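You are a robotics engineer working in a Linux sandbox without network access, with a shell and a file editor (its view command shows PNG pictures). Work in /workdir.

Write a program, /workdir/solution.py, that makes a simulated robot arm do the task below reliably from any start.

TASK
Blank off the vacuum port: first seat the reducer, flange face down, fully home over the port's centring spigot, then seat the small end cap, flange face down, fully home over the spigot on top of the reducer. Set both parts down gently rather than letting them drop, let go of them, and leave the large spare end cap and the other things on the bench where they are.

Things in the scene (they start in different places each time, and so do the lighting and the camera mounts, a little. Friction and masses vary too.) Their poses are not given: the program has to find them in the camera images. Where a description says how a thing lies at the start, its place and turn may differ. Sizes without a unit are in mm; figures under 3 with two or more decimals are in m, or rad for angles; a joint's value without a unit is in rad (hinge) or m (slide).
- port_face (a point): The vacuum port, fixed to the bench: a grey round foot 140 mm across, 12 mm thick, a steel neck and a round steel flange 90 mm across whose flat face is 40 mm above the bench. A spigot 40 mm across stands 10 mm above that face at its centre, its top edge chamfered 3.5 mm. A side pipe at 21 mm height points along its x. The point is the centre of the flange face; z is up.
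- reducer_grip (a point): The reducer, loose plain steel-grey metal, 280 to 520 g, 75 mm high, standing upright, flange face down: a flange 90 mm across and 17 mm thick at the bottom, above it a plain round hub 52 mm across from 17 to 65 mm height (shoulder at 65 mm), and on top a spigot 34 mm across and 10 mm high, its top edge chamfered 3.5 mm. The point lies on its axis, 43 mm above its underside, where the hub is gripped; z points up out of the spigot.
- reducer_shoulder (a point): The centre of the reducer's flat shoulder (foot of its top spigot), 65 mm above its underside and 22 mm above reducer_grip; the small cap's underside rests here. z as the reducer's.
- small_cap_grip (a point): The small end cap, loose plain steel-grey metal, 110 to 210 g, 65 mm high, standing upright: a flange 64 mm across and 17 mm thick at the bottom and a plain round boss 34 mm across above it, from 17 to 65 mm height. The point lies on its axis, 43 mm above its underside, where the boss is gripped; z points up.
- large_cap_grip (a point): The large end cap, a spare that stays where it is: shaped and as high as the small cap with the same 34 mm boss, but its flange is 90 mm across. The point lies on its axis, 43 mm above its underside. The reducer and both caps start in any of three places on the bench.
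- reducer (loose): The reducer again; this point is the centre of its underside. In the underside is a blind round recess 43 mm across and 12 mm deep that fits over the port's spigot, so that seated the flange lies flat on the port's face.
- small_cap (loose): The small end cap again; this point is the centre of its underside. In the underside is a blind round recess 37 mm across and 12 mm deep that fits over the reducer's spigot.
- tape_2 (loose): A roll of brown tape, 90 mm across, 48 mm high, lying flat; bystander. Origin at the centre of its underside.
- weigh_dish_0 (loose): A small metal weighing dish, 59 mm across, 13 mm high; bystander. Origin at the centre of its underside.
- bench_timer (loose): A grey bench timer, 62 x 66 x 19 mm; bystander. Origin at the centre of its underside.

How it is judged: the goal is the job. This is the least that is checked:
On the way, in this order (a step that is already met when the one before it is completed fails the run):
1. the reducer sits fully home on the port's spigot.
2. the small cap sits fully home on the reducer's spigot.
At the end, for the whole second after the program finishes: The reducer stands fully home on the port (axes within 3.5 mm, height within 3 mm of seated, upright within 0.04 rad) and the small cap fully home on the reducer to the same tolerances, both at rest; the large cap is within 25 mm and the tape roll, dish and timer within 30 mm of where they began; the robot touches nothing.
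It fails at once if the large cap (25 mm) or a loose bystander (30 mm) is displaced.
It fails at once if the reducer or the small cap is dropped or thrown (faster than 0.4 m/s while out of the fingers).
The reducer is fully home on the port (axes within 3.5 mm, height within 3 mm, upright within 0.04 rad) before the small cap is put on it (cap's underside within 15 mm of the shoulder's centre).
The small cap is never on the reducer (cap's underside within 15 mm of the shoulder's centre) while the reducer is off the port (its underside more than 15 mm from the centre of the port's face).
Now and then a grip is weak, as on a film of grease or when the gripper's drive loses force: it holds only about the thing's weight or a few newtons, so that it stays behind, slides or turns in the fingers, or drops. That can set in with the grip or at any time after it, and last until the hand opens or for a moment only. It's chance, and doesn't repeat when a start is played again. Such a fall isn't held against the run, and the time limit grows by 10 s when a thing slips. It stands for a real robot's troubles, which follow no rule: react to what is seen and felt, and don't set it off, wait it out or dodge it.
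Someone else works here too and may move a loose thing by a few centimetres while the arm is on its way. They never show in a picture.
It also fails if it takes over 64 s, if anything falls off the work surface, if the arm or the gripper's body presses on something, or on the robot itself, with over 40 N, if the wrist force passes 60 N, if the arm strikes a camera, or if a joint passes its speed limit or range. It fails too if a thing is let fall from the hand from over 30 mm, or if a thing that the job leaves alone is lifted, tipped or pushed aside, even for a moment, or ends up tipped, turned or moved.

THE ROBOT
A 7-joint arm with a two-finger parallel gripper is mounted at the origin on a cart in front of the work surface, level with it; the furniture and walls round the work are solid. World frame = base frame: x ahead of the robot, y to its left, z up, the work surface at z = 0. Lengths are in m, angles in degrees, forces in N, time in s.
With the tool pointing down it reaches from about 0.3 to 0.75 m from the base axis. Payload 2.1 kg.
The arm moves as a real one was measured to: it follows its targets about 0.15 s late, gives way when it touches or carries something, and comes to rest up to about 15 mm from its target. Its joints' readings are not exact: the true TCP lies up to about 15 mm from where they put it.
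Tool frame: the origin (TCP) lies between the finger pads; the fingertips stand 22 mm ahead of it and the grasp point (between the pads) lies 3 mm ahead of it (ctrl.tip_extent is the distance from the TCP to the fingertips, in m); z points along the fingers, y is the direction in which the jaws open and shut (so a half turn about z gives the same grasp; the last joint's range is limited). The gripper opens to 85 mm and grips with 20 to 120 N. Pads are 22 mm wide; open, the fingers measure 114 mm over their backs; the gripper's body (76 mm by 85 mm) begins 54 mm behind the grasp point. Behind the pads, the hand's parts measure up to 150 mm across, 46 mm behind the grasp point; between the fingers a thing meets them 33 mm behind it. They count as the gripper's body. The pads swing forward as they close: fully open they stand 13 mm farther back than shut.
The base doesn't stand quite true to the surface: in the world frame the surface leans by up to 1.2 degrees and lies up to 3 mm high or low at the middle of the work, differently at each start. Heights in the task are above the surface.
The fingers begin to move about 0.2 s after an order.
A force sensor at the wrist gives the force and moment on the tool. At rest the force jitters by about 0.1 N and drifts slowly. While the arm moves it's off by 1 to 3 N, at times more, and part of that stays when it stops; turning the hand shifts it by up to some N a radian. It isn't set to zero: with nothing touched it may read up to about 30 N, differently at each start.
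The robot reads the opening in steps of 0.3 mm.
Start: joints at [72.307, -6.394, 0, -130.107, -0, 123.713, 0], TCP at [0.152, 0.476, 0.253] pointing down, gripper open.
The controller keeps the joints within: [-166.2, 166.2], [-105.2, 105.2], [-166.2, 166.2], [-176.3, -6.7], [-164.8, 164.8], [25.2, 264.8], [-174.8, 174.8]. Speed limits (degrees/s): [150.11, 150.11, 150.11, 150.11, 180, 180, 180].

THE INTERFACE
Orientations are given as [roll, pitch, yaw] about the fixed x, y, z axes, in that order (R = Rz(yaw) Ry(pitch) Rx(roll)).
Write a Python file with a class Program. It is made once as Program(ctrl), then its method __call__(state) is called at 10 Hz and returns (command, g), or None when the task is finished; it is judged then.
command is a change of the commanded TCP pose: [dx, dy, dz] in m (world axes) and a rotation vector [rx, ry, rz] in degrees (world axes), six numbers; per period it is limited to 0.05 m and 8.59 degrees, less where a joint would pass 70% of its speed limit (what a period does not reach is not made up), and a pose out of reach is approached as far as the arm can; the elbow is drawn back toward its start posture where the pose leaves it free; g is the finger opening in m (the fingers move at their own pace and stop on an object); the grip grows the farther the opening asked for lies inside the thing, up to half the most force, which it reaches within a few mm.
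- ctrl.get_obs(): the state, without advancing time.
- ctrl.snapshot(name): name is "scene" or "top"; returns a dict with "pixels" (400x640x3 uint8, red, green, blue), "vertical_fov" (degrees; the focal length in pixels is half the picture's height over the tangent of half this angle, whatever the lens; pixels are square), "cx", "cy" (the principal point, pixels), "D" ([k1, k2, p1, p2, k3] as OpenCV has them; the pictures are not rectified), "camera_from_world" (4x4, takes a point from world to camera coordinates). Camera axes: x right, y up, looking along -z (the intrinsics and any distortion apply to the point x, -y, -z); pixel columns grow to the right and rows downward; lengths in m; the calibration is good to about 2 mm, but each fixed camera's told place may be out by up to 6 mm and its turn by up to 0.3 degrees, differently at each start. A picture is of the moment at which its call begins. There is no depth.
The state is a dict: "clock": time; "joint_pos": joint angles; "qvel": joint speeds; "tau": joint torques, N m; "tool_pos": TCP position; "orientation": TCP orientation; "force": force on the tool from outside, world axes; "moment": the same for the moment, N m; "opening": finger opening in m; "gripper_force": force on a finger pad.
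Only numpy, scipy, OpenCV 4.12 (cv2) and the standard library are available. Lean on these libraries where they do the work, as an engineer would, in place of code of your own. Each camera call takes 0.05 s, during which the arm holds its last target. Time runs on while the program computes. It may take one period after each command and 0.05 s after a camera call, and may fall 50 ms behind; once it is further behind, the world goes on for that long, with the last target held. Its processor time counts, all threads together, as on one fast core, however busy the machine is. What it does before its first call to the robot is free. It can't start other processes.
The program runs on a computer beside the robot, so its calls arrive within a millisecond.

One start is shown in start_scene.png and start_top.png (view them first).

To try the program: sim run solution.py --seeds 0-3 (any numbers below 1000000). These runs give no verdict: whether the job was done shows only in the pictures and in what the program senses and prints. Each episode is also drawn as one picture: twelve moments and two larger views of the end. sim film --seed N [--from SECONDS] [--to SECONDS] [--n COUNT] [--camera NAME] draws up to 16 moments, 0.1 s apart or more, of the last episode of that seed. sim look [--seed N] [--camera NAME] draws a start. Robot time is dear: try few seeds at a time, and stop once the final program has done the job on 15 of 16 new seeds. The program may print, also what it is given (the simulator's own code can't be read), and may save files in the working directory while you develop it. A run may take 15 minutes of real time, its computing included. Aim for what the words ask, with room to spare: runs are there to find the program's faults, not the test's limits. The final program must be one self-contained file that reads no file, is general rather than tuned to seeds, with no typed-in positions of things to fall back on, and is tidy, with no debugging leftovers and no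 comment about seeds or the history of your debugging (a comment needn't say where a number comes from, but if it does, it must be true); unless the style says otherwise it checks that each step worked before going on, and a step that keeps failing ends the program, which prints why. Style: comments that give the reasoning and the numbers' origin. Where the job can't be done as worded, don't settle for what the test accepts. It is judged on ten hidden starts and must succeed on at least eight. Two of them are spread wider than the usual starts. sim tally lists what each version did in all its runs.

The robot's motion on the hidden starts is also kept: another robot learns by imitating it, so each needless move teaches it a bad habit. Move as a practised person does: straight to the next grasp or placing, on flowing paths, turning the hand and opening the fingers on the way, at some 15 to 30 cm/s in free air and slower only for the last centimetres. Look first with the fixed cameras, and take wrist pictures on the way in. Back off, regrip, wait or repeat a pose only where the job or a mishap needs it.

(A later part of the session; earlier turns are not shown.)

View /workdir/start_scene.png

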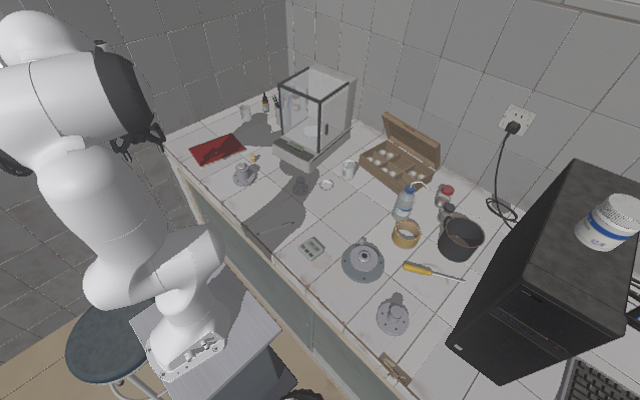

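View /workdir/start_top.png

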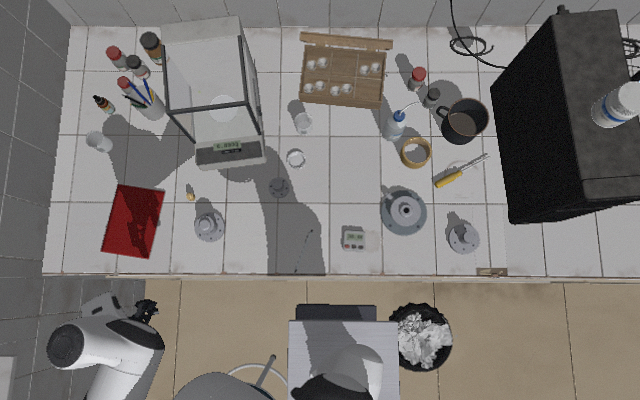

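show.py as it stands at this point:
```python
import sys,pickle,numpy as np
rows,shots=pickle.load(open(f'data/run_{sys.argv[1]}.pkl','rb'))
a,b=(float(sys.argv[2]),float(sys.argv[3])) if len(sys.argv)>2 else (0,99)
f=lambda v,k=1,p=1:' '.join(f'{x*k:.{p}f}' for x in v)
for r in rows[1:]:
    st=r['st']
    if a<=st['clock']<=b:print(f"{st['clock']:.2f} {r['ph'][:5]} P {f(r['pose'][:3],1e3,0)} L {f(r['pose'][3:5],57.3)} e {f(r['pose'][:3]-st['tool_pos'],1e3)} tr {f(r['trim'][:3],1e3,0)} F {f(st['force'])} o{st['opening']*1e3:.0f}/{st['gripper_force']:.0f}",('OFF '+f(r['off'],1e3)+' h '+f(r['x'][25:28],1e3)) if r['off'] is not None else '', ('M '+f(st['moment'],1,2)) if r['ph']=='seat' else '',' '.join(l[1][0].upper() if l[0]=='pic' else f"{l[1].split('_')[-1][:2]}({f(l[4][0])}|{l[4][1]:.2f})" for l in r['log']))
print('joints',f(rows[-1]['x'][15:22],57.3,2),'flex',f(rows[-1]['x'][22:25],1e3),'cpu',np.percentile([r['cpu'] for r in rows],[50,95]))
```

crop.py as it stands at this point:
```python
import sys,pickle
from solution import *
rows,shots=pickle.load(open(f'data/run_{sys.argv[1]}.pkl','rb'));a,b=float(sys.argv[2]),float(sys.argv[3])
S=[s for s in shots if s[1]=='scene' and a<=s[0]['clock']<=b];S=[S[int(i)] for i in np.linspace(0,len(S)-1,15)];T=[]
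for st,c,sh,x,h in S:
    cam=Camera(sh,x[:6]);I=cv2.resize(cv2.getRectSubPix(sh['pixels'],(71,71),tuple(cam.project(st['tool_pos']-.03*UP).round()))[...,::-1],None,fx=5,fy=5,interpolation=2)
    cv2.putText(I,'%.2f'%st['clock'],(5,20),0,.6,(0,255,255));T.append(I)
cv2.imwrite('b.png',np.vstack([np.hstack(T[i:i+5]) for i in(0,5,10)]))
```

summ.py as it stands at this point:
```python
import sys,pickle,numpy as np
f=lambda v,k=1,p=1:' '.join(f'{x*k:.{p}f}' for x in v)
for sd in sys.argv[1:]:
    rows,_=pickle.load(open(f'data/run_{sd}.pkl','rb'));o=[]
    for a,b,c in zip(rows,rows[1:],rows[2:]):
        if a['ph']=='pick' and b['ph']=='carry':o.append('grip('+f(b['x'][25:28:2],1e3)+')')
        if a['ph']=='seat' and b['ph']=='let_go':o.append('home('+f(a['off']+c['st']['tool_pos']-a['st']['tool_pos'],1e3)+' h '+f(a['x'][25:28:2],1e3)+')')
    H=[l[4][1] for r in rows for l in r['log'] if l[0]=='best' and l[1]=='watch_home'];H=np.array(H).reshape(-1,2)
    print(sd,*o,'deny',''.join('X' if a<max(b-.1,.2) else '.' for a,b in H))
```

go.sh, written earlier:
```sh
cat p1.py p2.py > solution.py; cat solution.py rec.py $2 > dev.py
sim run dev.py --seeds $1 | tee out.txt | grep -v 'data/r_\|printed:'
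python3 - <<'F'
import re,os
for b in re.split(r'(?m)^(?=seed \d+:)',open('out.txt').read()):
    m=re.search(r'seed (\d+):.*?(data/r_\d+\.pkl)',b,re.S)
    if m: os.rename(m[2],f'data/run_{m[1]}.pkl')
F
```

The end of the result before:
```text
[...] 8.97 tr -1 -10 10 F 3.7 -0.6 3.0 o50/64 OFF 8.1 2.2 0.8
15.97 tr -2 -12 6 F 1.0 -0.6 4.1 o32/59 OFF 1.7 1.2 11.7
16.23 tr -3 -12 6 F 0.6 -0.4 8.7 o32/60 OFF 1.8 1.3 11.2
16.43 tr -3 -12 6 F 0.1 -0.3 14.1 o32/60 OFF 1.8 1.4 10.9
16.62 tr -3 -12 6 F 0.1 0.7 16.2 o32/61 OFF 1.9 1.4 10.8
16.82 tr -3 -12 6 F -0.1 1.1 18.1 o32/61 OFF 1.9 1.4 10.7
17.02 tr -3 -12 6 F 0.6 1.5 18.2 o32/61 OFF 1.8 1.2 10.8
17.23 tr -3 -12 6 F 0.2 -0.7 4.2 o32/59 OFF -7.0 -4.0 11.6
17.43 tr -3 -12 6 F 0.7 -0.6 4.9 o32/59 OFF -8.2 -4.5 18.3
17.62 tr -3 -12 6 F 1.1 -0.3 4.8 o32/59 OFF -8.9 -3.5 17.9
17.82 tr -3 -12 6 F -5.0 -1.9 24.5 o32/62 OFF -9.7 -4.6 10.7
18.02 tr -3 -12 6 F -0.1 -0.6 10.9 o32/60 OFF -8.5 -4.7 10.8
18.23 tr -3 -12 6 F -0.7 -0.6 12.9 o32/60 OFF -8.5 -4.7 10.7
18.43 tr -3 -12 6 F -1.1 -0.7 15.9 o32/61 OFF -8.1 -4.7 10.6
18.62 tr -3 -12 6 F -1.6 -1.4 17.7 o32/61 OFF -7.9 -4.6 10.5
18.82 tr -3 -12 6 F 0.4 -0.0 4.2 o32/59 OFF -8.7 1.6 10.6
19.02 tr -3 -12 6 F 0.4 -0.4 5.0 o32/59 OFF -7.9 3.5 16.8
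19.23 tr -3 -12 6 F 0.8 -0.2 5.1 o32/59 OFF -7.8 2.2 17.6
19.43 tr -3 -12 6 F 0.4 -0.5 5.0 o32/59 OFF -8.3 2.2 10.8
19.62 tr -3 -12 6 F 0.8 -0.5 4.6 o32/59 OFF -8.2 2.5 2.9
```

```bash
cd /workdir && python3 show.py 102 3.5 8.6 | cut -c1-230; python3 crop.py 102 5.4 9
```

View /workdir/b.png

```text
3.57 carry P 383 276 55 L 0.4 -0.3 e -2.7 4.1 -0.2 tr 3 -5 4 F 5.1 -3.1 -2.6 o50/64 OFF -143.8 248.8 -37.6 h -1.0 0.0 52.9  T co(-0.4 0.2|0.76)
3.72 carry P 381 275 60 L -0.1 0.0 e -2.7 4.0 -0.3 tr 3 -4 6 F 5.2 -4.1 -6.1 o50/51 OFF -145.7 247.3 -31.9 h -0.9 -0.0 52.8  S co(0.2 0.0|0.69) ha(0.2 0.1|0.54) he(-0.3 0.0|0.34) he(-0.3 0.0|0.34)
3.87 carry P 379 276 85 L -0.3 0.2 e -2.7 4.1 -0.2 tr 3 -5 7 F 5.7 -3.5 -5.4 o50/50 OFF -147.7 248.3 -7.4 h -0.9 -0.0 52.7  S co(-0.1 -0.2|0.66) ha(0.1 -0.1|0.53) he(-0.4 0.0|0.38) he(-0.4 0.0|0.38)
4.02 carry P 378 277 119 L 0.2 0.0 e -2.7 4.1 -0.1 tr 4 -5 6 F 4.9 -3.5 -3.9 o50/50 OFF -148.4 249.5 26.4 h -1.0 -0.0 52.7  T co(-0.2 0.2|0.77)
4.17 carry P 385 266 141 L 0.7 -0.1 e -2.7 4.6 0.3 tr 4 -5 3 F 4.7 -2.9 -2.8 o50/50 OFF -142.3 239.4 48.4 h -1.2 -0.1 52.6  S co(0.0 -0.4|0.59) ha(-0.1 -0.2|0.49) he(-0.5 -0.1|0.38) he(0.2 2.6|0.40)
4.32 carry P 398 241 142 L 0.7 -0.1 e -2.6 4.9 0.2 tr 4 -4 3 F 4.6 -2.2 -4.7 o50/50 OFF -128.9 213.8 49.7 h -1.4 -0.1 52.3  S co(0.0 0.0|0.61) ha(0.2 0.1|0.51) he(-0.5 -0.1|0.35) he(0.2 2.7|0.39)
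4.47 carry P 416 208 141 L 0.5 -0.1 e -2.3 5.1 0.2 tr 5 -3 3 F 5.7 -4.1 -5.0 o50/50 OFF -111.3 180.8 49.2 h -1.4 -0.1 52.3  T co(0.0 0.0|0.76)
4.62 carry P 437 174 147 L 0.7 -0.4 e -2.0 5.3 0.2 tr 5 -2 3 F 4.6 -3.9 -5.3 o50/50 OFF -89.9 147.5 54.9 h -1.4 -0.1 52.2  S co(0.8 -0.3|0.55) ha(0.0 0.0|0.50) he(-0.3 -0.1|0.41) he(-0.3 -0.1|0.41)
4.77 carry P 459 143 152 L 0.5 -0.6 e -1.8 5.6 0.0 tr 5 -2 2 F 5.9 -4.5 -4.9 o50/50 OFF -68.0 115.7 59.8 h -1.5 -0.1 52.1  S co(0.3 0.3|0.66) ha(0.0 0.0|0.51) he(-0.3 0.0|0.28) he(0.0 2.4|0.33)
4.92 carry P 479 112 149 L 0.5 -0.1 e -1.5 6.0 -0.1 tr 5 -3 3 F 6.3 -4.2 -4.3 o50/50 OFF -48.0 84.8 56.6 h -1.5 -0.1 52.1  T co(-0.1 -0.2|0.78)
5.07 carry P 500 79 145 L 0.5 0.2 e -1.3 6.2 -0.4 tr 4 -3 3 F 4.5 -4.4 -5.4 o50/50 OFF -27.5 51.9 53.0 h -1.5 -0.1 52.1  S co(0.1 0.3|0.72) ha(-0.1 0.2|0.49)
5.22 carry P 517 51 144 L 0.4 0.3 e -1.1 6.5 -0.5 tr 3 -4 4 F 6.2 -5.8 -3.4 o50/50 OFF -10.6 24.0 51.9 h -1.5 -0.1 52.1  S co(0.1 0.1|0.66) ha(-0.1 0.0|0.49)
5.37 carry P 526 35 136 L 1.0 0.3 e -0.8 6.7 -0.6 tr 3 -5 5 F 6.1 -4.3 -4.0 o50/50 OFF -1.0 8.4 44.0 h -1.5 -0.1 52.1  T co(-0.1 -0.2|0.78)
5.52 carry P 530 28 121 L 1.1 0.4 e -0.7 6.7 -0.8 tr 2 -6 7 F 5.5 -4.0 -5.4 o50/50 OFF 2.5 1.1 29.0 h -1.5 -0.1 52.1  S co(0.4 0.2|0.68) ha(0.0 0.0|0.53)
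5.67 carry P 531 28 112 L 0.8 0.3 e -0.8 6.8 -0.8 tr 1 -7 8 F 5.1 -3.6 -5.0 o50/50 OFF 3.4 1.3 19.6 h -1.4 -0.1 52.1  S co(0.0 0.1|0.69) ha(-0.1 0.0|0.54)
5.82 carry P 531 29 109 L 0.8 0.1 e -0.7 6.9 -0.9 tr -1 -8 8 F 5.1 -3.2 -4.6 o50/50 OFF 4.1 2.6 17.2 h -1.5 -0.1 52.1  T co(-0.1 -0.2|0.78)
5.97 carry P 530 27 107 L 0.9 -0.1 e -0.8 6.8 -1.0 tr -2 -7 9 F 5.4 -3.9 -4.5 o50/50 OFF 3.1 0.9 14.7 h -1.4 -0.1 52.1  S co(0.2 0.1|0.69) ha(0.0 0.1|0.54)
6.12 seat P 527 27 103 L 1.0 -0.1 e -0.8 6.8 -1.1 tr -2 -7 10 F 5.1 -4.1 -5.1 o50/50 OFF 0.6 0.1 11.0 h -1.4 -0.1 52.1 M -0.08 0.03 -0.03 S co(0.3 0.2|0.70) ha(-0.1 0.0|0.54)
6.27 seat P 526 27 102 L 0.8 -0.1 e -0.8 6.8 -1.1 tr -2 -8 10 F 5.2 -3.7 -4.6 o50/50 OFF -0.2 0.2 10.1 h -1.4 -0.1 52.1 M -0.07 -0.00 -0.04 
6.37 seat P 527 27 102 L 0.8 -0.2 e -0.8 6.8 -1.1 tr -2 -8 10 F 5.1 -3.6 -2.7 o50/49 OFF 0.0 0.7 10.0 h -1.4 -0.1 52.1 M -0.04 0.06 -0.03 
6.47 seat P 528 28 102 L 0.9 -0.4 e -0.8 6.8 -1.1 tr -2 -8 10 F 5.4 -3.6 -1.6 o50/49 OFF 1.1 1.6 9.8 h -1.4 -0.1 52.1 M 0.05 -0.06 -0.04 
6.57 seat P 528 29 101 L 1.0 -0.6 e -0.8 6.8 -1.1 tr -2 -8 10 F 6.0 -3.7 -1.1 o50/49 OFF 1.7 2.2 9.2 h -1.4 -0.1 52.1 M -0.02 -0.15 -0.04 
6.67 seat P 527 28 99 L 1.1 -0.6 e -0.8 6.8 -1.1 tr -2 -8 10 F 5.3 -3.6 -3.5 o50/48 OFF 0.3 1.6 7.3 h -1.4 -0.1 52.1 M -0.16 0.04 -0.03 
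6.77 seat P 525 27 97 L 0.9 -0.5 e -0.8 6.8 -1.1 tr -2 -8 10 F 2.4 -3.8 5.2 o49/67 OFF -1.0 -0.0 5.2 h -1.4 -0.1 52.1 M 0.15 0.63 0.04 
6.87 let_g P 524 25 98 L 0.9 -0.5 e -2.3 5.4 0.2 tr -2 -8 10 F 1.2 -4.5 8.4 o49/67   
6.97 let_g P 524 25 98 L 0.8 -0.5 e -2.3 5.4 0.2 tr -2 -8 10 F 2.1 -4.0 6.4 o49/67   
7.07 let_g P 523 25 99 L 0.9 -0.7 e -2.3 5.4 0.2 tr -2 -8 10 F 6.4 -2.9 -3.1 o49/66   
7.17 pick P 521 23 100 L 0.7 -0.7 e -1.8 5.7 0.1 tr -0 -7 6 F 4.5 -3.8 -1.4 o63/0   T co(-0.6 -0.9|0.79) be(-0.4 -0.3|0.50) be(-0.3 -0.3|0.50)
7.32 pick P 522 23 108 L 0.6 -0.9 e -1.7 5.5 -0.1 tr -0 -6 4 F 5.2 -3.8 -0.7 o83/0   S co(0.5 0.1|0.73) ha(0.1 0.1|0.52) be(-0.2 0.1|0.45) be(-0.1 0.1|0.45) ho(-0.5 0.6|0.30) ho(-0.4 1.7|0.33)
7.47 pick P 521 24 116 L 0.4 -0.5 e -1.6 5.5 -0.0 tr 1 -6 3 F 5.2 -3.8 -2.1 o79/0   S co(0.2 0.0|0.69) ha(0.0 -0.1|0.52) be(-0.2 0.1|0.44) be(-0.1 0.1|0.44) ho(-0.5 0.6|0.29) ho(-0.4 1.6|0.30)
7.62 pick P 524 25 136 L 0.1 -0.2 e -1.2 5.8 -0.2 tr 1 -6 3 F 6.0 -3.3 -0.8 o67/0   T co(-0.6 -0.6|0.79) be(-0.3 -0.2|0.50) be(-0.2 -0.2|0.50)
7.77 pick P 522 14 160 L 0.3 -0.4 e -1.0 5.9 -0.1 tr 0 -6 1 F 5.3 -1.9 -1.0 o67/0   S co(0.1 0.1|0.67) ha(-0.2 -0.2|0.54) be(-0.2 0.0|0.44) be(-0.1 0.1|0.44) ho(-0.3 0.0|0.38) ho(-0.4 1.4|0.38)
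7.92 pick P 517 -13 168 L 0.4 -0.5 e -0.7 5.9 -0.1 tr 0 -5 1 F 5.7 -2.4 -0.9 o67/0   S co(0.2 0.1|0.61) ha(-0.1 -0.1|0.54) be(-0.2 0.1|0.44) be(-0.1 0.1|0.44) ho(-0.3 0.0|0.43) ho(-0.2 0.0|0.43)
8.07 pick P 507 -50 164 L 0.4 -0.2 e -0.1 6.1 -0.2 tr 1 -4 1 F 4.7 -4.4 -3.0 o67/0   T co(-0.4 -0.4|0.75)
8.22 pick P 500 -90 160 L 0.3 -0.3 e 0.2 6.1 -0.2 tr 1 -4 1 F 5.6 -3.6 -1.3 o67/0   S co(0.3 0.0|0.59) ha(-0.1 -0.1|0.57) be(-0.2 0.1|0.41) be(-0.2 0.1|0.41) ho(-0.3 -0.1|0.49) ho(-0.3 -0.1|0.49)
8.37 pick P 492 -123 153 L 1.0 -0.6 e 0.6 6.1 -0.1 tr 1 -4 -0 F 5.1 -3.4 0.3 o67/0   S co(0.4 0.1|0.53) ha(-0.1 -0.2|0.56) be(-0.2 -0.2|0.42) be(-0.2 -0.1|0.42) ho(-0.2 0.0|0.48) ho(-0.2 0.0|0.48)
8.52 pick P 485 -158 132 L 1.5 -0.7 e 1.1 6.4 -0.4 tr 1 -5 0 F 3.2 -3.2 -2.5 o67/0   T co(-0.4 -0.4|0.75) ho(-0.3 0.0|0.62) ho(-0.4 0.0|0.62)
joints 0.31 0.24 0.29 0.05 0.07 -0.20 0.00 flex 0.5 1.2 0.8 cpu [0.02087644 0.09367491]
```

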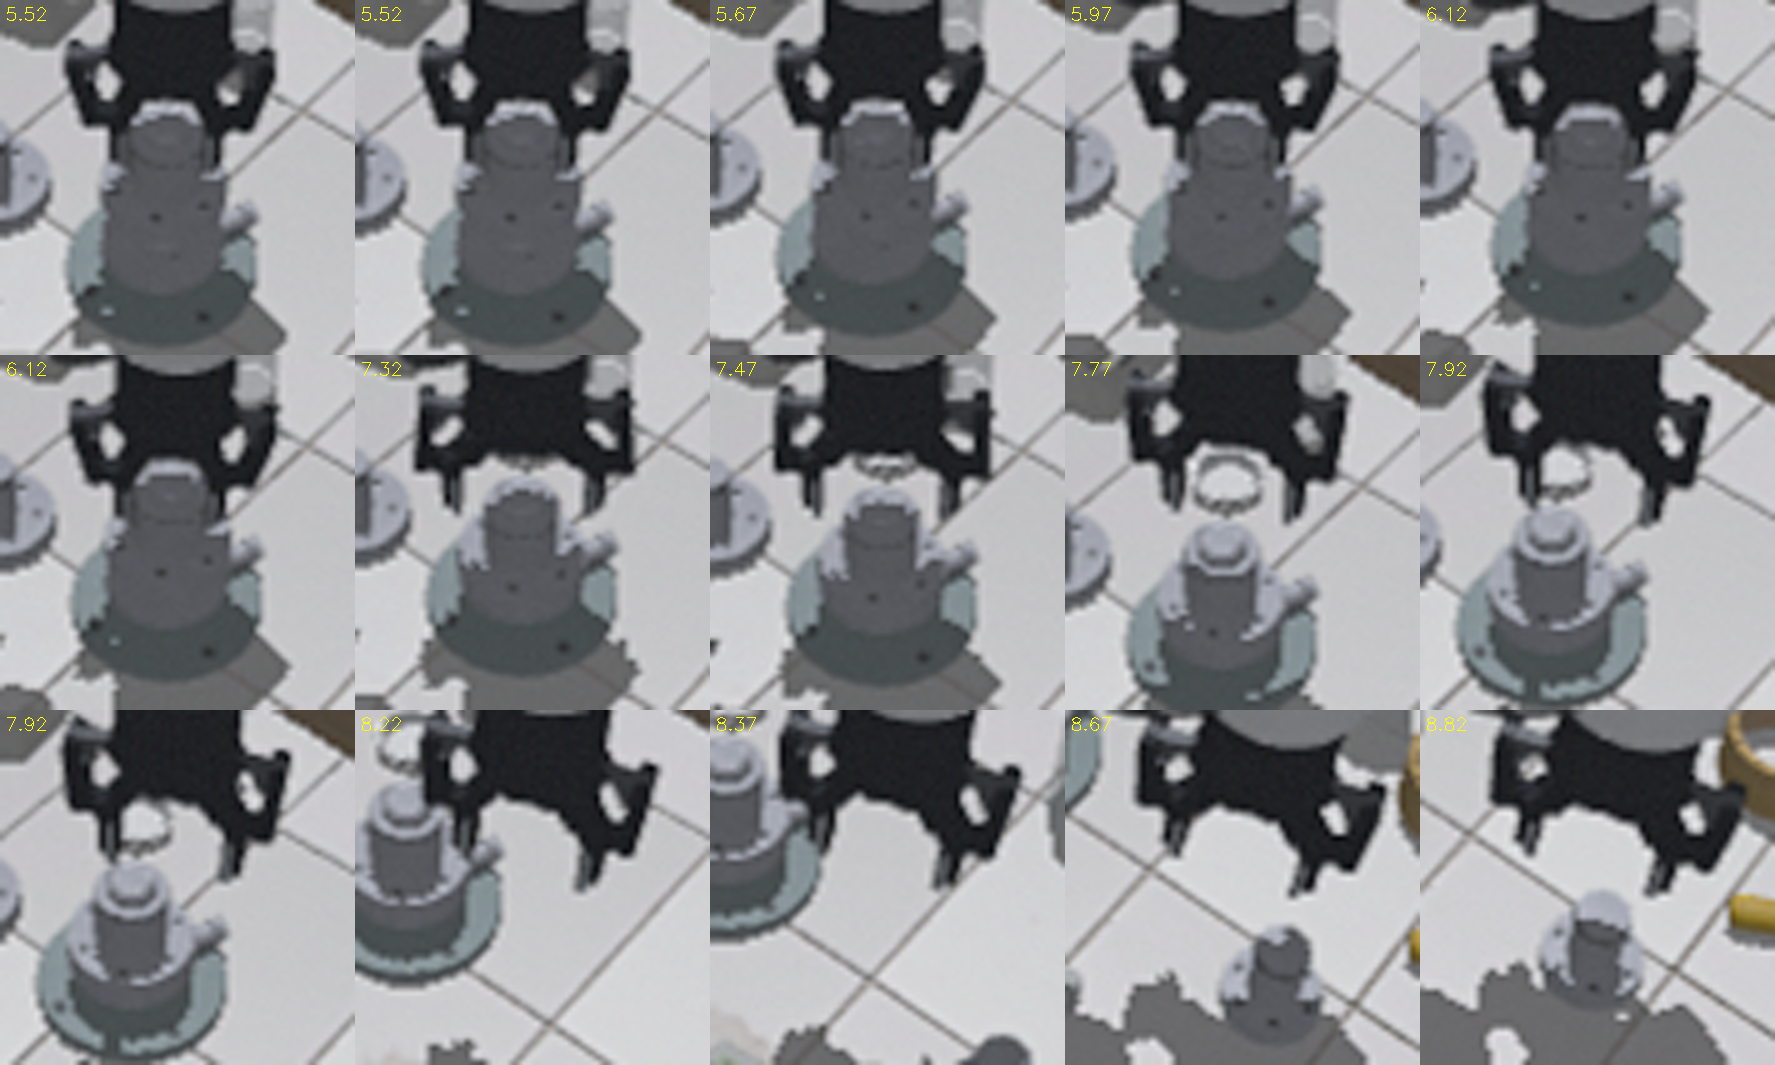

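```bash
cd /workdir && sed -i 's/^HOPS = 4 .*/HOPS = 4            # steps of 6 mm toward the spigot: more than the arm can be out/' p2.py && cat p1.py p2.py > solution.py && python3 -m pyflakes solution.py 2>&1 | head; grep -n -i "seed\|debug" solution.py; sim run solution.py --seeds 200-203
```

```text
seed 200: ran (17.35 s, 0.35 s of it while the program computed)
  peaks (forces smoothed over 0.04 s; joint_speed as a share of its limit): {'wrist_N': 10.85, 'joint_speed': 0.22}
  printed:
    Both parts are home.
seed 201: ran (16.11 s, 0.61 s of it while the program computed)
  peaks (forces smoothed over 0.04 s; joint_speed as a share of its limit): {'wrist_N': 10.51, 'joint_speed': 0.28}
  printed:
    Both parts are home.
seed 202: ran (16.12 s, 0.72 s of it while the program computed)
  peaks (forces smoothed over 0.04 s; joint_speed as a share of its limit): {'wrist_N': 11.0, 'joint_speed': 0.29}
  printed:
    Both parts are home.
seed 203: ran (18.58 s, 0.43 s of it while the program computed)
  peaks (forces smoothed over 0.04 s; joint_speed as a share of its limit): {'wrist_N': 10.91, 'joint_speed': 0.36}; upsets: ['reducer was moved 23 mm at 3.5 s']
  printed:
    Both parts are home.
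seed 200 drawn, picture: /workdir/pics/film_105_200.png
seed 201 drawn, picture: /workdir/pics/film_105_201.png
seed 202 drawn, picture: /workdir/pics/film_105_202.png
seed 203 drawn, picture: /workdir/pics/film_105_203.png
4 run
```

View /workdir/pics/film_105_203.png

```bash
cd /workdir && python3 -c "import cv2;print(cv2.imread('pics/film_105_203.png').shape)"; sim run solution.py --seeds 204-207
```

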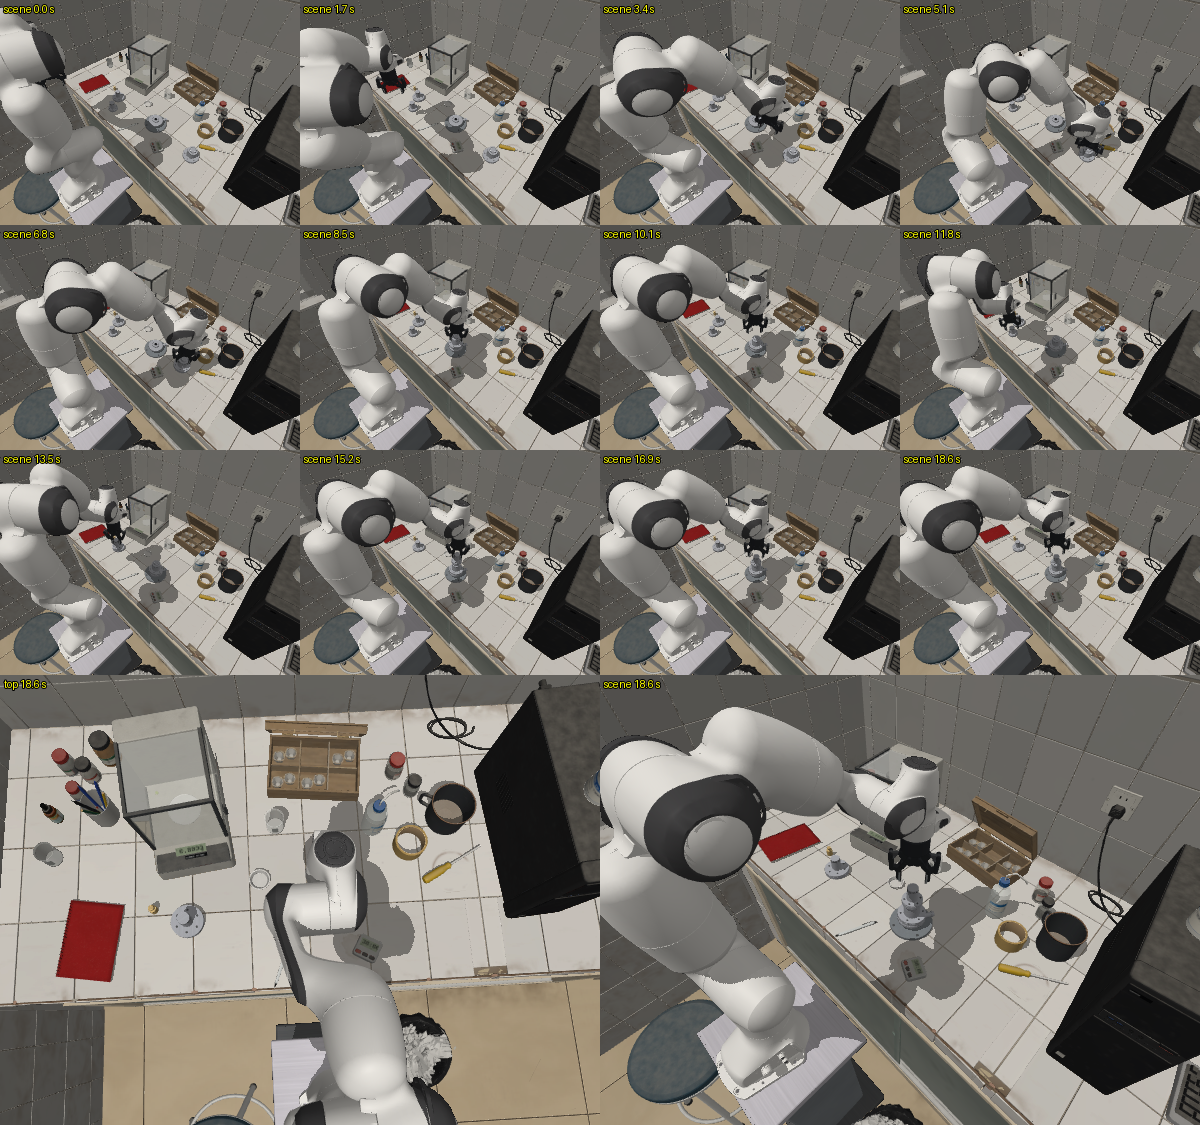

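```text
(1125, 1200, 3)
seed 204: ran (16.48 s, 0.53 s of it while the program computed)
  peaks (forces smoothed over 0.04 s; joint_speed as a share of its limit): {'wrist_N': 11.77, 'joint_speed': 0.31}
  printed:
    Both parts are home.
seed 205: ran (15.19 s, 0.54 s of it while the program computed)
  peaks (forces smoothed over 0.04 s; joint_speed as a share of its limit): {'wrist_N': 10.5, 'joint_speed': 0.26}; upsets: ['reducer was moved 21 mm at 2.3 s']
  printed:
    Both parts are home.
seed 206: ran (19.57 s, 0.57 s of it while the program computed)
  peaks (forces smoothed over 0.04 s; joint_speed as a share of its limit): {'wrist_N': 9.87, 'joint_speed': 0.35}; upsets: ['reducer was moved 22 mm at 3.6 s']
  printed:
    Both parts are home.
seed 207: ran (20.04 s, 0.49 s of it while the program computed)
  peaks (forces smoothed over 0.04 s; joint_speed as a share of its limit): {'wrist_N': 11.33, 'joint_speed': 0.26}; upsets: ['reducer was moved 16 mm at 1.8 s']
  printed:
    The small cap was gripped too weakly.
    The small cap was gripped too weakly.
    Both parts are home.
seed 204 drawn, picture: /workdir/pics/film_109_204.png
seed 205 drawn, picture: /workdir/pics/film_109_205.png
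seed 206 drawn, picture: /workdir/pics/film_109_206.png
seed 207 drawn, picture: /workdir/pics/film_109_207.png
4 run
```

```bash
cd /workdir && sim film --seed 207 --from 10 --to 16.5 --n 16 --camera scene; bash go.sh 207; python3 summ.py 207; python3 show.py 207 10 15 | cut -c1-220
```

```text
picture: /workdir/pics/part_1_207.png
seed 207: ran (16.64 s, 0.49 s of it while the program computed)
  peaks (forces smoothed over 0.04 s; joint_speed as a share of its limit): {'wrist_N': 11.33, 'joint_speed': 0.26}; upsets: ['reducer was moved 16 mm at 1.8 s']
    Both parts are home.
seed 207 drawn, picture: /workdir/pics/film_110_207.png
1 run
207 grip(0.7 53.7) home(-1.0 -1.6 -0.4 h 0.5 53.4) grip(-0.4 53.9) home(-0.7 -0.9 0.4 h 0.1 53.9) deny .............
10.09 pick P 458 -320 61 L -0.3 0.8 e 1.5 4.9 -3.6 tr 0 -8 6 F -0.5 -3.2 -2.2 o67/0   S co(-0.2 0.0|0.46) ha(0.1 0.3|0.50) be(0.1 0.1|0.50) be(0.1 0.1|0.50)
10.24 pick P 458 -322 56 L -0.3 0.8 e 1.5 5.0 -3.6 tr 0 -8 6 F -1.0 -3.2 -2.3 o67/0   
10.34 pick P 458 -322 56 L -0.2 0.8 e 1.6 5.0 -3.6 tr 0 -8 6 F -0.9 -3.3 -1.8 o67/0   
10.44 pick P 458 -322 56 L -0.3 0.7 e 1.6 5.0 -3.6 tr 0 -8 6 F -1.0 -3.2 -1.9 o54/0   
10.54 pick P 459 -322 56 L -0.2 0.7 e 1.6 5.0 -3.6 tr 0 -8 6 F -1.1 -3.6 -1.8 o39/0   
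10.64 pick P 460 -323 57 L -0.3 0.6 e 1.6 5.0 -3.6 tr 0 -8 6 F -0.5 -4.4 -2.3 o32/60   
10.74 carry P 459 -323 57 L -0.3 0.6 e 1.6 5.0 -3.4 tr -1 -6 6 F -1.2 -3.1 -3.1 o32/60 OFF -121.0 -245.9 -102.6 h -0.4 -0.0 53.9  S co(-0.2 -0.2|0.46) ha(0.4 0.1|0.51) he(-0.3 -0.3|0.52) he(-0.2 -0.3|0.52)
10.89 carry P 459 -323 57 L -0.4 0.8 e 1.6 5.0 -3.4 tr -1 -6 6 F -0.8 -3.3 -2.6 o32/60 OFF -121.7 -246.4 -102.9 h -0.4 -0.0 53.9  T co(-0.5 -0.3|0.44)
11.04 carry P 459 -322 63 L -0.3 1.1 e 1.6 4.8 -3.3 tr -1 -6 8 F -1.5 -2.9 -4.6 o32/60 OFF -122.2 -244.7 -96.7 h -0.3 -0.1 54.1  S co(-0.2 0.1|0.43) ha(0.4 0.1|0.48) he(-0.3 -0.1|0.51) he(-0.3 -0.2|0.51)
11.19 carry P 459 -321 88 L 0.1 1.1 e 1.9 4.8 -3.2 tr -1 -6 8 F 0.9 -3.7 -3.6 o32/60 OFF -121.9 -243.2 -71.3 h -0.2 -0.1 54.1  S co(-0.4 -0.2|0.53) ha(0.3 0.0|0.50) he(0.0 -0.2|0.56) he(0.0 -0.2|0.56)
11.34 carry P 458 -320 126 L 0.3 0.8 e 2.1 4.6 -3.2 tr -1 -6 8 F -0.9 -3.8 -1.9 o32/60 OFF -122.1 -242.3 -33.7 h -0.2 -0.1 54.1  T co(-0.7 0.1|0.35)
11.49 carry P 461 -309 160 L 0.2 0.7 e 2.5 4.7 -2.9 tr -1 -6 6 F -2.2 -4.0 -0.2 o32/60 OFF -118.8 -231.4 0.5 h 0.0 -0.1 54.1  S co(-0.1 -0.2|0.53) ha(0.2 -0.2|0.40) he(-0.1 -0.4|0.69) he(-0.1 -0.4|0.69)
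11.64 carry P 472 -285 181 L 0.0 0.6 e 2.5 5.0 -2.8 tr -1 -7 5 F -0.8 -2.7 -0.5 o32/60 OFF -108.0 -207.6 21.0 h 0.1 -0.1 54.1  S co(-0.3 -0.1|0.54) ha(0.0 -0.2|0.43) he(-0.2 -0.3|0.68) he(-0.2 -0.3|0.68)
11.79 carry P 489 -252 186 L -0.1 0.6 e 2.2 5.4 -3.0 tr -1 -8 5 F 0.1 -3.8 -1.6 o32/60 OFF -90.8 -174.7 26.7 h -0.0 -0.1 53.9  T co(-0.5 0.0|0.47)
11.94 carry P 506 -216 186 L -0.3 0.8 e 1.9 5.7 -2.8 tr -0 -9 5 F 0.6 -2.7 -3.3 o32/59 OFF -74.2 -138.6 26.0 h 0.1 -0.1 53.9  S co(0.0 0.0|0.47) ha(0.1 -0.2|0.53) he(-0.3 -0.3|0.66) he(-0.3 -0.3|0.66)
12.09 carry P 520 -181 184 L -0.4 0.9 e 1.4 6.0 -2.8 tr 1 -9 4 F -0.6 -2.7 -3.3 o32/59 OFF -60.4 -104.2 24.8 h 0.1 -0.1 53.9  S co(0.0 0.0|0.47) ha(0.0 0.0|0.54) he(-0.3 -0.1|0.63) he(-0.3 -0.1|0.63)
12.24 carry P 539 -149 189 L -0.4 0.6 e 0.9 6.2 -2.9 tr 2 -9 3 F 0.2 -3.0 -2.2 o32/59 OFF -40.8 -71.5 29.5 h 0.1 -0.1 53.9  T co(-0.2 0.2|0.46)
12.39 carry P 558 -119 200 L -0.3 0.6 e 0.7 6.4 -2.8 tr 3 -9 3 F 0.2 -1.9 -2.3 o32/59 OFF -22.3 -41.5 40.5 h 0.1 -0.1 53.9  S co(0.1 -0.1|0.45) ha(0.0 -0.2|0.50)
12.54 carry P 572 -96 203 L -0.3 0.6 e 0.5 6.6 -2.7 tr 2 -9 2 F -0.6 -2.4 -1.5 o32/59 OFF -8.0 -18.8 43.5 h 0.1 -0.1 53.9  S co(0.4 0.0|0.45) ha(0.0 -0.1|0.46)
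12.69 carry P 580 -82 194 L -0.3 1.2 e 0.3 6.6 -2.7 tr 2 -8 5 F 0.3 -2.3 -2.7 o32/59 OFF -0.4 -4.9 34.0 h 0.1 -0.1 53.9  T co(0.1 0.0|0.75)
12.84 carry P 584 -77 183 L -0.4 1.2 e 0.1 6.7 -2.8 tr 0 -7 6 F -1.5 -3.0 -3.5 o32/59 OFF 3.8 -0.4 23.3 h 0.1 -0.1 53.9  S co(0.5 0.3|0.44) ha(0.0 0.0|0.49)
12.99 carry P 586 -77 177 L -0.4 0.9 e 0.2 6.6 -2.8 tr -2 -7 7 F -0.8 -3.0 -3.4 o32/59 OFF 5.6 -0.3 17.7 h 0.1 -0.1 53.9  S co(0.1 0.0|0.41) ha(0.1 0.0|0.49)
13.14 carry P 585 -77 175 L -0.4 0.7 e 0.1 6.6 -2.7 tr -3 -7 7 F -0.4 -3.1 -3.1 o32/59 OFF 5.0 -0.2 15.3 h 0.1 -0.1 54.0  T co(0.2 0.1|0.76)
13.29 carry P 584 -77 172 L -0.4 0.7 e 0.2 6.5 -2.6 tr -4 -7 8 F -0.8 -2.9 -2.9 o32/59 OFF 3.3 0.1 12.0 h 0.1 -0.1 54.0  S co(0.3 0.0|0.45) ha(0.1 -0.2|0.51)
13.44 seat P 582 -77 169 L -0.4 0.7 e 0.3 6.5 -2.7 tr -5 -7 9 F -0.9 -3.3 -3.1 o32/59 OFF 1.9 -0.3 9.5 h 0.1 -0.1 53.9 M -0.06 0.00 0.06 S co(0.3 0.2|0.50) ha(0.0 -0.1|0.48)
13.59 seat P 582 -78 170 L -0.4 0.7 e 0.3 6.5 -2.7 tr -6 -6 10 F -0.7 -3.3 -2.5 o32/59 OFF 1.8 -1.1 9.9 h 0.1 -0.1 53.9 M -0.07 -0.03 0.06 
13.69 seat P 582 -78 170 L -0.4 0.7 e 0.3 6.5 -2.7 tr -6 -6 9 F -0.5 -3.3 -2.3 o32/59 OFF 1.4 -1.3 9.9 h 0.1 -0.1 53.9 M -0.06 -0.01 0.05 
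13.79 seat P 580 -78 167 L -0.4 0.7 e 0.2 6.5 -2.6 tr -6 -6 9 F -0.5 -3.2 -2.8 o32/59 OFF 0.2 -1.2 7.8 h 0.1 -0.1 53.9 M -0.07 -0.01 0.05 
13.89 seat P 579 -78 165 L -0.4 0.6 e 0.2 6.4 -2.6 tr -6 -6 9 F 0.3 -3.2 -2.8 o32/59 OFF -0.6 -1.1 5.3 h 0.1 -0.1 53.9 M -0.01 -0.27 0.05 
13.99 seat P 579 -78 163 L -0.4 0.3 e 0.2 6.4 -2.6 tr -6 -6 9 F 0.5 -3.0 -2.7 o32/60 OFF -0.6 -1.0 3.5 h 0.1 -0.1 53.9 M -0.01 -0.35 0.05 
14.09 seat P 579 -78 162 L -0.4 0.2 e 0.2 6.4 -2.6 tr -6 -6 9 F 0.7 -2.9 -2.9 o32/60 OFF -0.8 -0.9 2.0 h 0.1 -0.1 53.9 M 0.02 -0.44 0.05 
14.19 seat P 579 -78 160 L -0.4 0.0 e 0.2 6.4 -2.6 tr -6 -6 9 F 0.5 -1.8 4.8 o32/60 OFF -0.8 -0.9 0.5 h 0.1 -0.1 53.9 M 0.48 -0.42 0.03 
14.29 let_g P 579 -78 160 L -0.4 -0.0 e 0.5 6.7 -2.8 tr -6 -6 9 F -0.4 -2.5 2.8 o32/60   
14.39 let_g P 579 -78 160 L -0.4 -0.0 e 0.5 6.7 -2.8 tr -6 -6 9 F -0.8 -2.1 4.0 o32/60   
14.49 let_g P 579 -78 160 L -0.5 -0.3 e 0.5 6.7 -2.8 tr -6 -6 9 F 1.6 -1.9 -2.1 o32/60   
14.59 stand P 576 -78 162 L -0.6 -0.2 e 0.5 6.6 -2.9 tr -4 -6 6 F -1.5 -3.4 -1.8 o45/0   S co(0.1 0.2|0.54) ha(0.1 0.2|0.49)
14.74 stand P 576 -79 166 L -0.6 -0.3 e 0.4 6.5 -3.0 tr -3 -5 5 F -0.6 -3.5 -1.5 o66/0   S co(0.0 0.1|0.47) ha(0.0 0.1|0.49) ho(-0.1 0.4|0.52) ho(-0.1 0.4|0.52)
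14.89 stand P 575 -79 173 L -0.6 -0.1 e 0.4 6.4 -3.0 tr -2 -4 6 F -1.2 -2.8 -2.9 o67/0   S co(0.3 0.1|0.48) ha(-0.1 0.1|0.50) ho(0.0 0.4|0.53) ho(0.0 0.4|0.53)
joints 0.35 0.42 0.27 -0.02 0.10 -0.01 -0.00 flex 0.7 -0.2 1.5 cpu [0.02725399 0.06735276]
```

View /workdir/pics/part_1_207.png

```bash
cd /workdir && sim run solution.py --seeds 208-211
```

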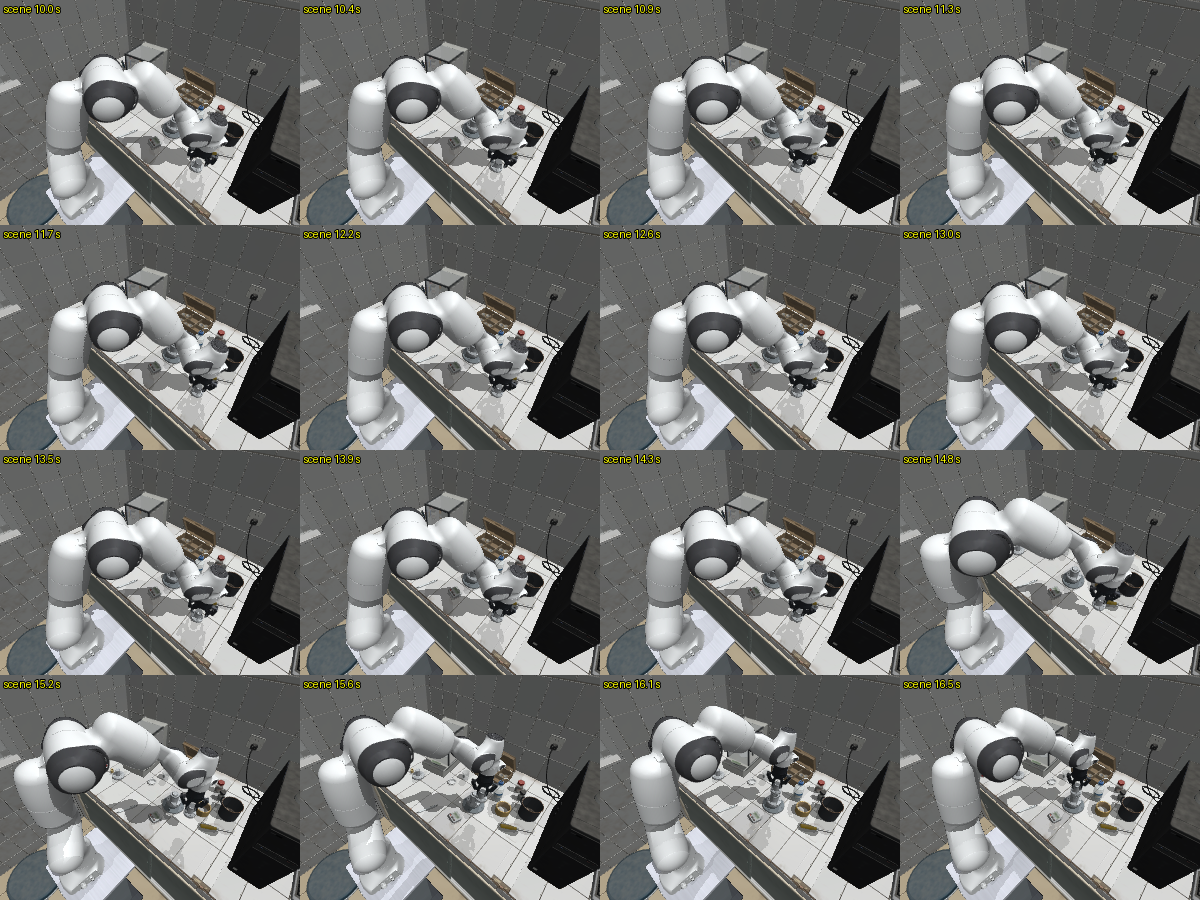

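```text
seed 208: ran (18.47 s, 0.47 s of it while the program computed)
  peaks (forces smoothed over 0.04 s; joint_speed as a share of its limit): {'wrist_N': 8.26, 'joint_speed': 0.36}
  printed:
    Both parts are home.
seed 209: ran (17.17 s, 0.47 s of it while the program computed)
  peaks (forces smoothed over 0.04 s; joint_speed as a share of its limit): {'wrist_N': 11.81, 'joint_speed': 0.23}
  printed:
    Both parts are home.
seed 210: ran (18.07 s, 0.47 s of it while the program computed)
  peaks (forces smoothed over 0.04 s; joint_speed as a share of its limit): {'wrist_N': 8.95, 'joint_speed': 0.36}; upsets: ['reducer was moved 23 mm at 3.5 s']
  printed:
    Both parts are home.
seed 211: ran (19.58 s, 0.53 s of it while the program computed)
  peaks (forces smoothed over 0.04 s; joint_speed as a share of its limit): {'wrist_N': 11.02, 'joint_speed': 0.25}; upsets: ['reducer was moved 22 mm at 1.7 s']
  printed:
    The small cap was gripped too weakly.
    Both parts are home.
seed 208 drawn, picture: /workdir/pics/film_114_208.png
seed 209 drawn, picture: /workdir/pics/film_114_209.png
seed 210 drawn, picture: /workdir/pics/film_114_210.png
seed 211 drawn, picture: /workdir/pics/film_114_211.png
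4 run
```

```bash
cd /workdir && sim run solution.py --seeds 212-215; python3 - <<'E'
import cv2,glob,numpy as np
T=[]
for n in range(200,216):
    f=sorted(glob.glob(f'pics/film_*_{n}.png'))[0]
    im=cv2.imread(f)[835:975,835:1005]
    im=cv2.resize(im,None,fx=2.7,fy=2.7,interpolation=cv2.INTER_CUBIC);cv2.putText(im,str(n),(5,22),0,.7,(0,255,255),2);T.append(im)
cv2.imwrite('b.png',np.vstack([np.hstack(T[i:i+4]) for i in range(0,16,4)]))
E
sim tally | tail -25
```

View /workdir/b.png

```text
seed 212: ran (15.96 s, 0.46 s of it while the program computed)
  peaks (forces smoothed over 0.04 s; joint_speed as a share of its limit): {'wrist_N': 10.38, 'joint_speed': 0.28}
  printed:
    Both parts are home.
seed 213: ran (19.93 s, 0.53 s of it while the program computed)
  peaks (forces smoothed over 0.04 s; joint_speed as a share of its limit): {'wrist_N': 9.56, 'joint_speed': 0.34}
  printed:
    The reducer was gripped too weakly.
    Both parts are home.
seed 214: ran (15.01 s, 0.36 s of it while the program computed)
  peaks (forces smoothed over 0.04 s; joint_speed as a share of its limit): {'wrist_N': 12.94, 'joint_speed': 0.39}; upsets: ['reducer was moved 24 mm at 1.4 s']
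  printed:
    Both parts are home.
seed 215: ran (17.46 s, 0.46 s of it while the program computed)
  peaks (forces smoothed over 0.04 s; joint_speed as a share of its limit): {'wrist_N': 11.93, 'joint_speed': 0.33}; upsets: ['reducer was moved 25 mm at 3.1 s']
  printed:
    Both parts are home.
seed 212 drawn, picture: /workdir/pics/film_118_212.png
seed 213 drawn, picture: /workdir/pics/film_118_213.png
seed 214 drawn, picture: /workdir/pics/film_118_214.png
seed 215 drawn, picture: /workdir/pics/film_118_215.png
4 run
versions 1-3: 66 runs
version 4, dev.py: 3 runs, on seeds 1-3; peak wrist force 9 N, highest fall 0 mm, largest shift of a thing to be left alone 0 mm
version 5, dev.py: 2 runs, on seeds 3-4; peak wrist force 11 N, highest fall 0 mm, largest shift of a thing to be left alone 0 mm
version 6, dev.py: 6 runs, on seeds 5-8,11,20; peak wrist force 11 N, highest fall 0 mm, largest shift of a thing to be left alone 0 mm
version 7, dev.py: 2 runs, on seeds 9-10; peak wrist force 13 N, highest fall 0 mm, largest shift of a thing to be left alone 0 mm
version 8, dev.py: 4 runs, on seeds 12-15; peak wrist force 27 N, highest fall 83 mm, largest shift of a thing to be left alone 0 mm
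version 9, dev.py: 8 runs, on seeds 25,31,35,44,49-50,54,58; peak wrist force 11 N, highest fall 0 mm, largest shift of a thing to be left alone 0 mm
version 10, dev.py: 4 runs, on seeds 31,50,100-101; peak wrist force 12 N, highest fall 0 mm, largest shift of a thing to be left alone 0 mm
version 11, dev.py: 2 runs, on seeds 102-103; peak wrist force 13 N, highest fall 11 mm, largest shift of a thing to be left alone 0 mm
version 12, dev.py: 2 runs, on seeds 102-103; peak wrist force 15 N, highest fall 0 mm, largest shift of a thing to be left alone 0 mm
version 13, dev.py: 2 runs, on seeds 102-103; peak wrist force 13 N, highest fall 1 mm, largest shift of a thing to be left alone 0 mm
version 14, solution.py as it stands: 16 runs, on seeds 200-215; peak wrist force 13 N, highest fall 0 mm, largest shift of a thing to be left alone 0 mm
version 15, dev.py: 1 runs, on seeds 207; peak wrist force 11 N, highest fall 0 mm, largest shift of a thing to be left alone 0 mm
```

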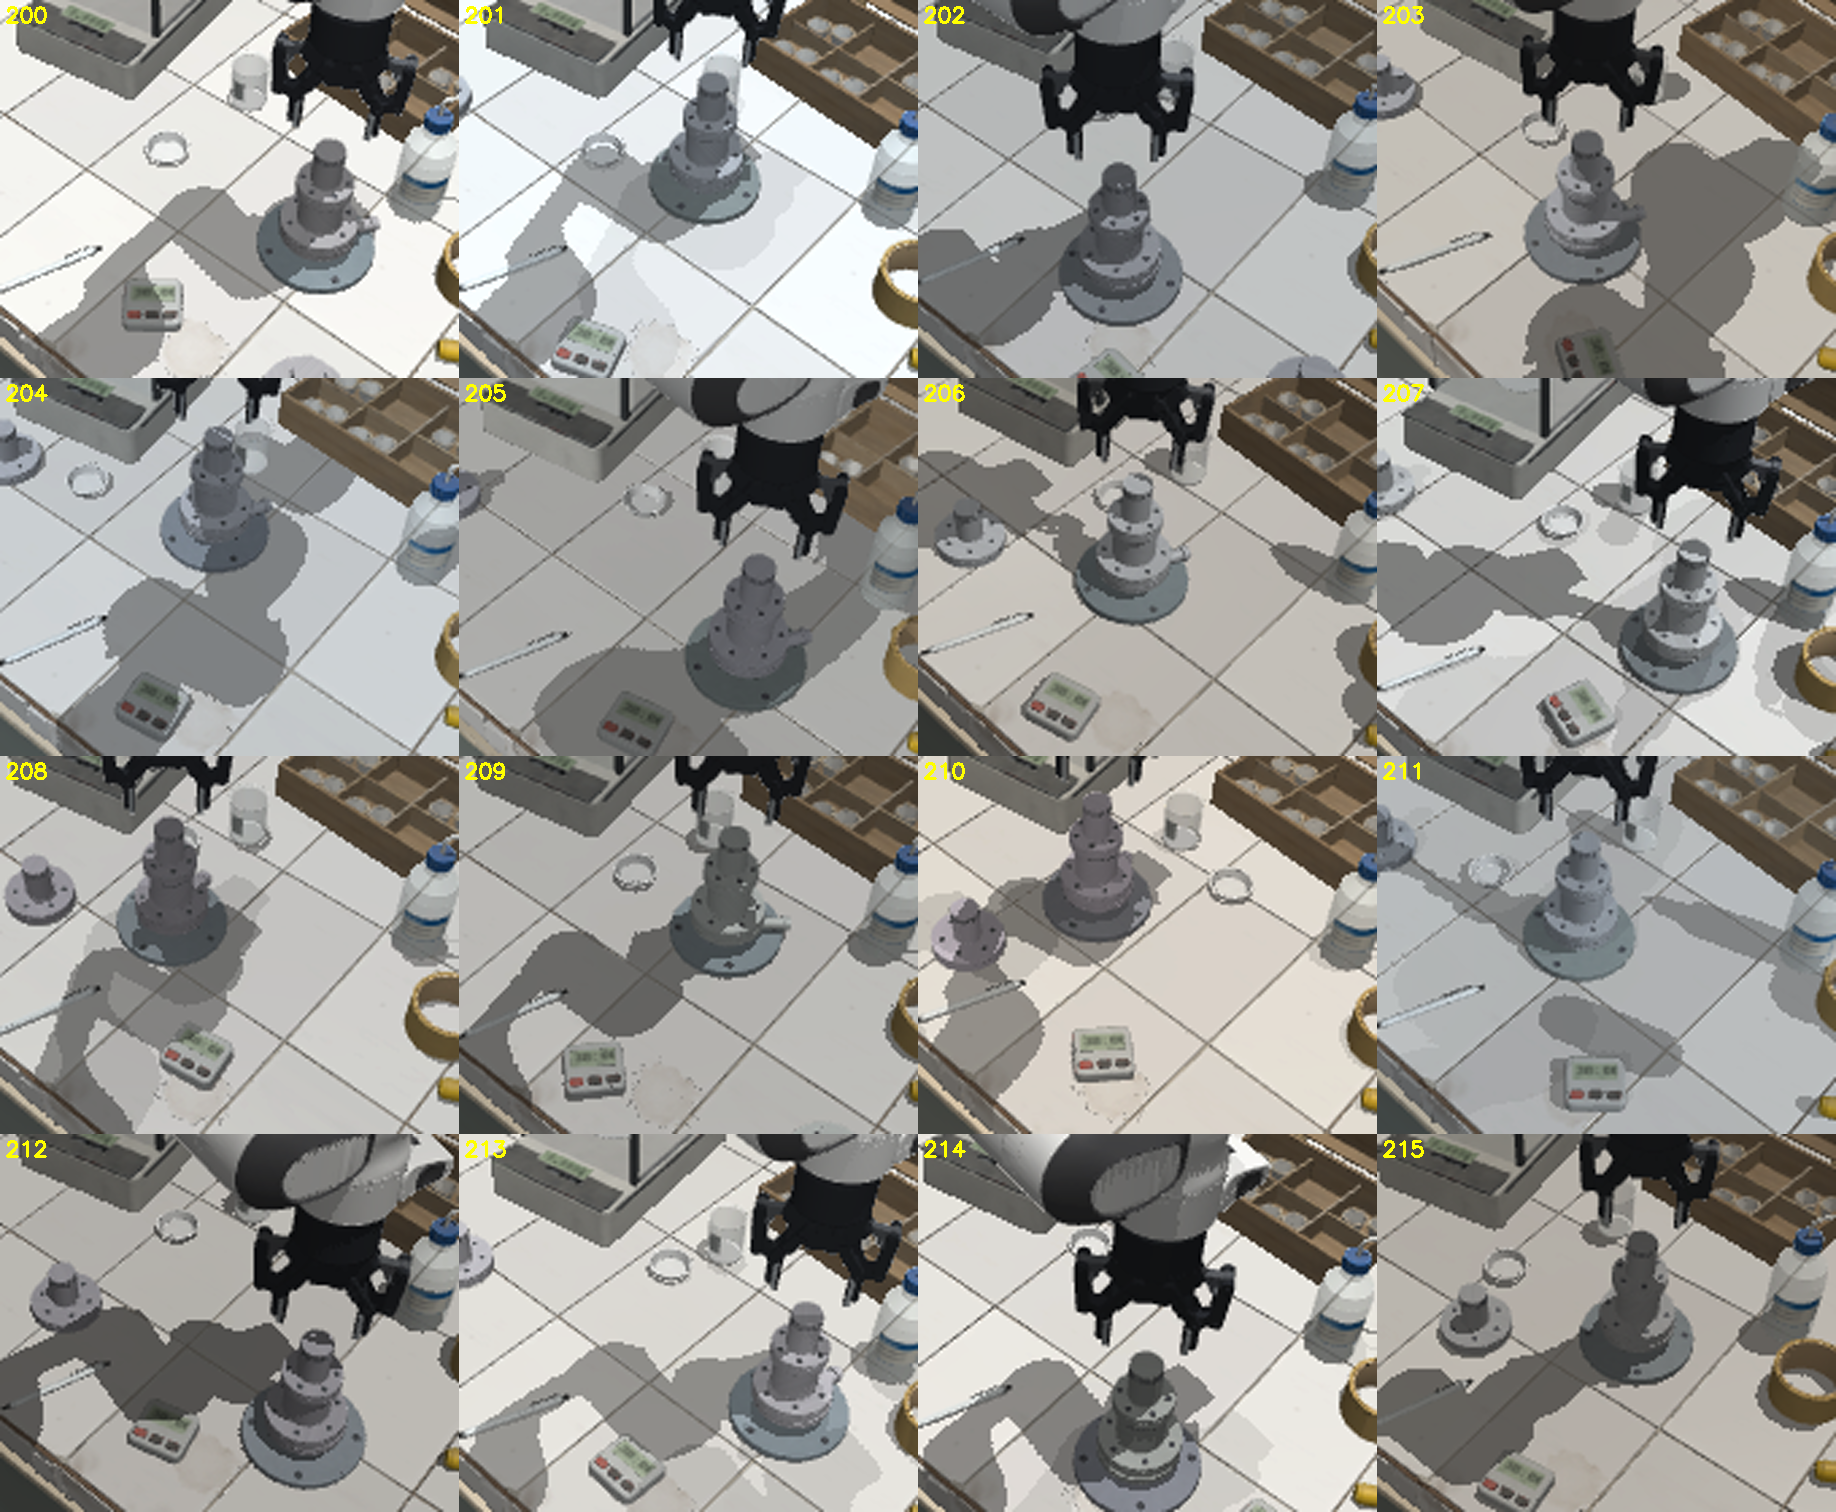

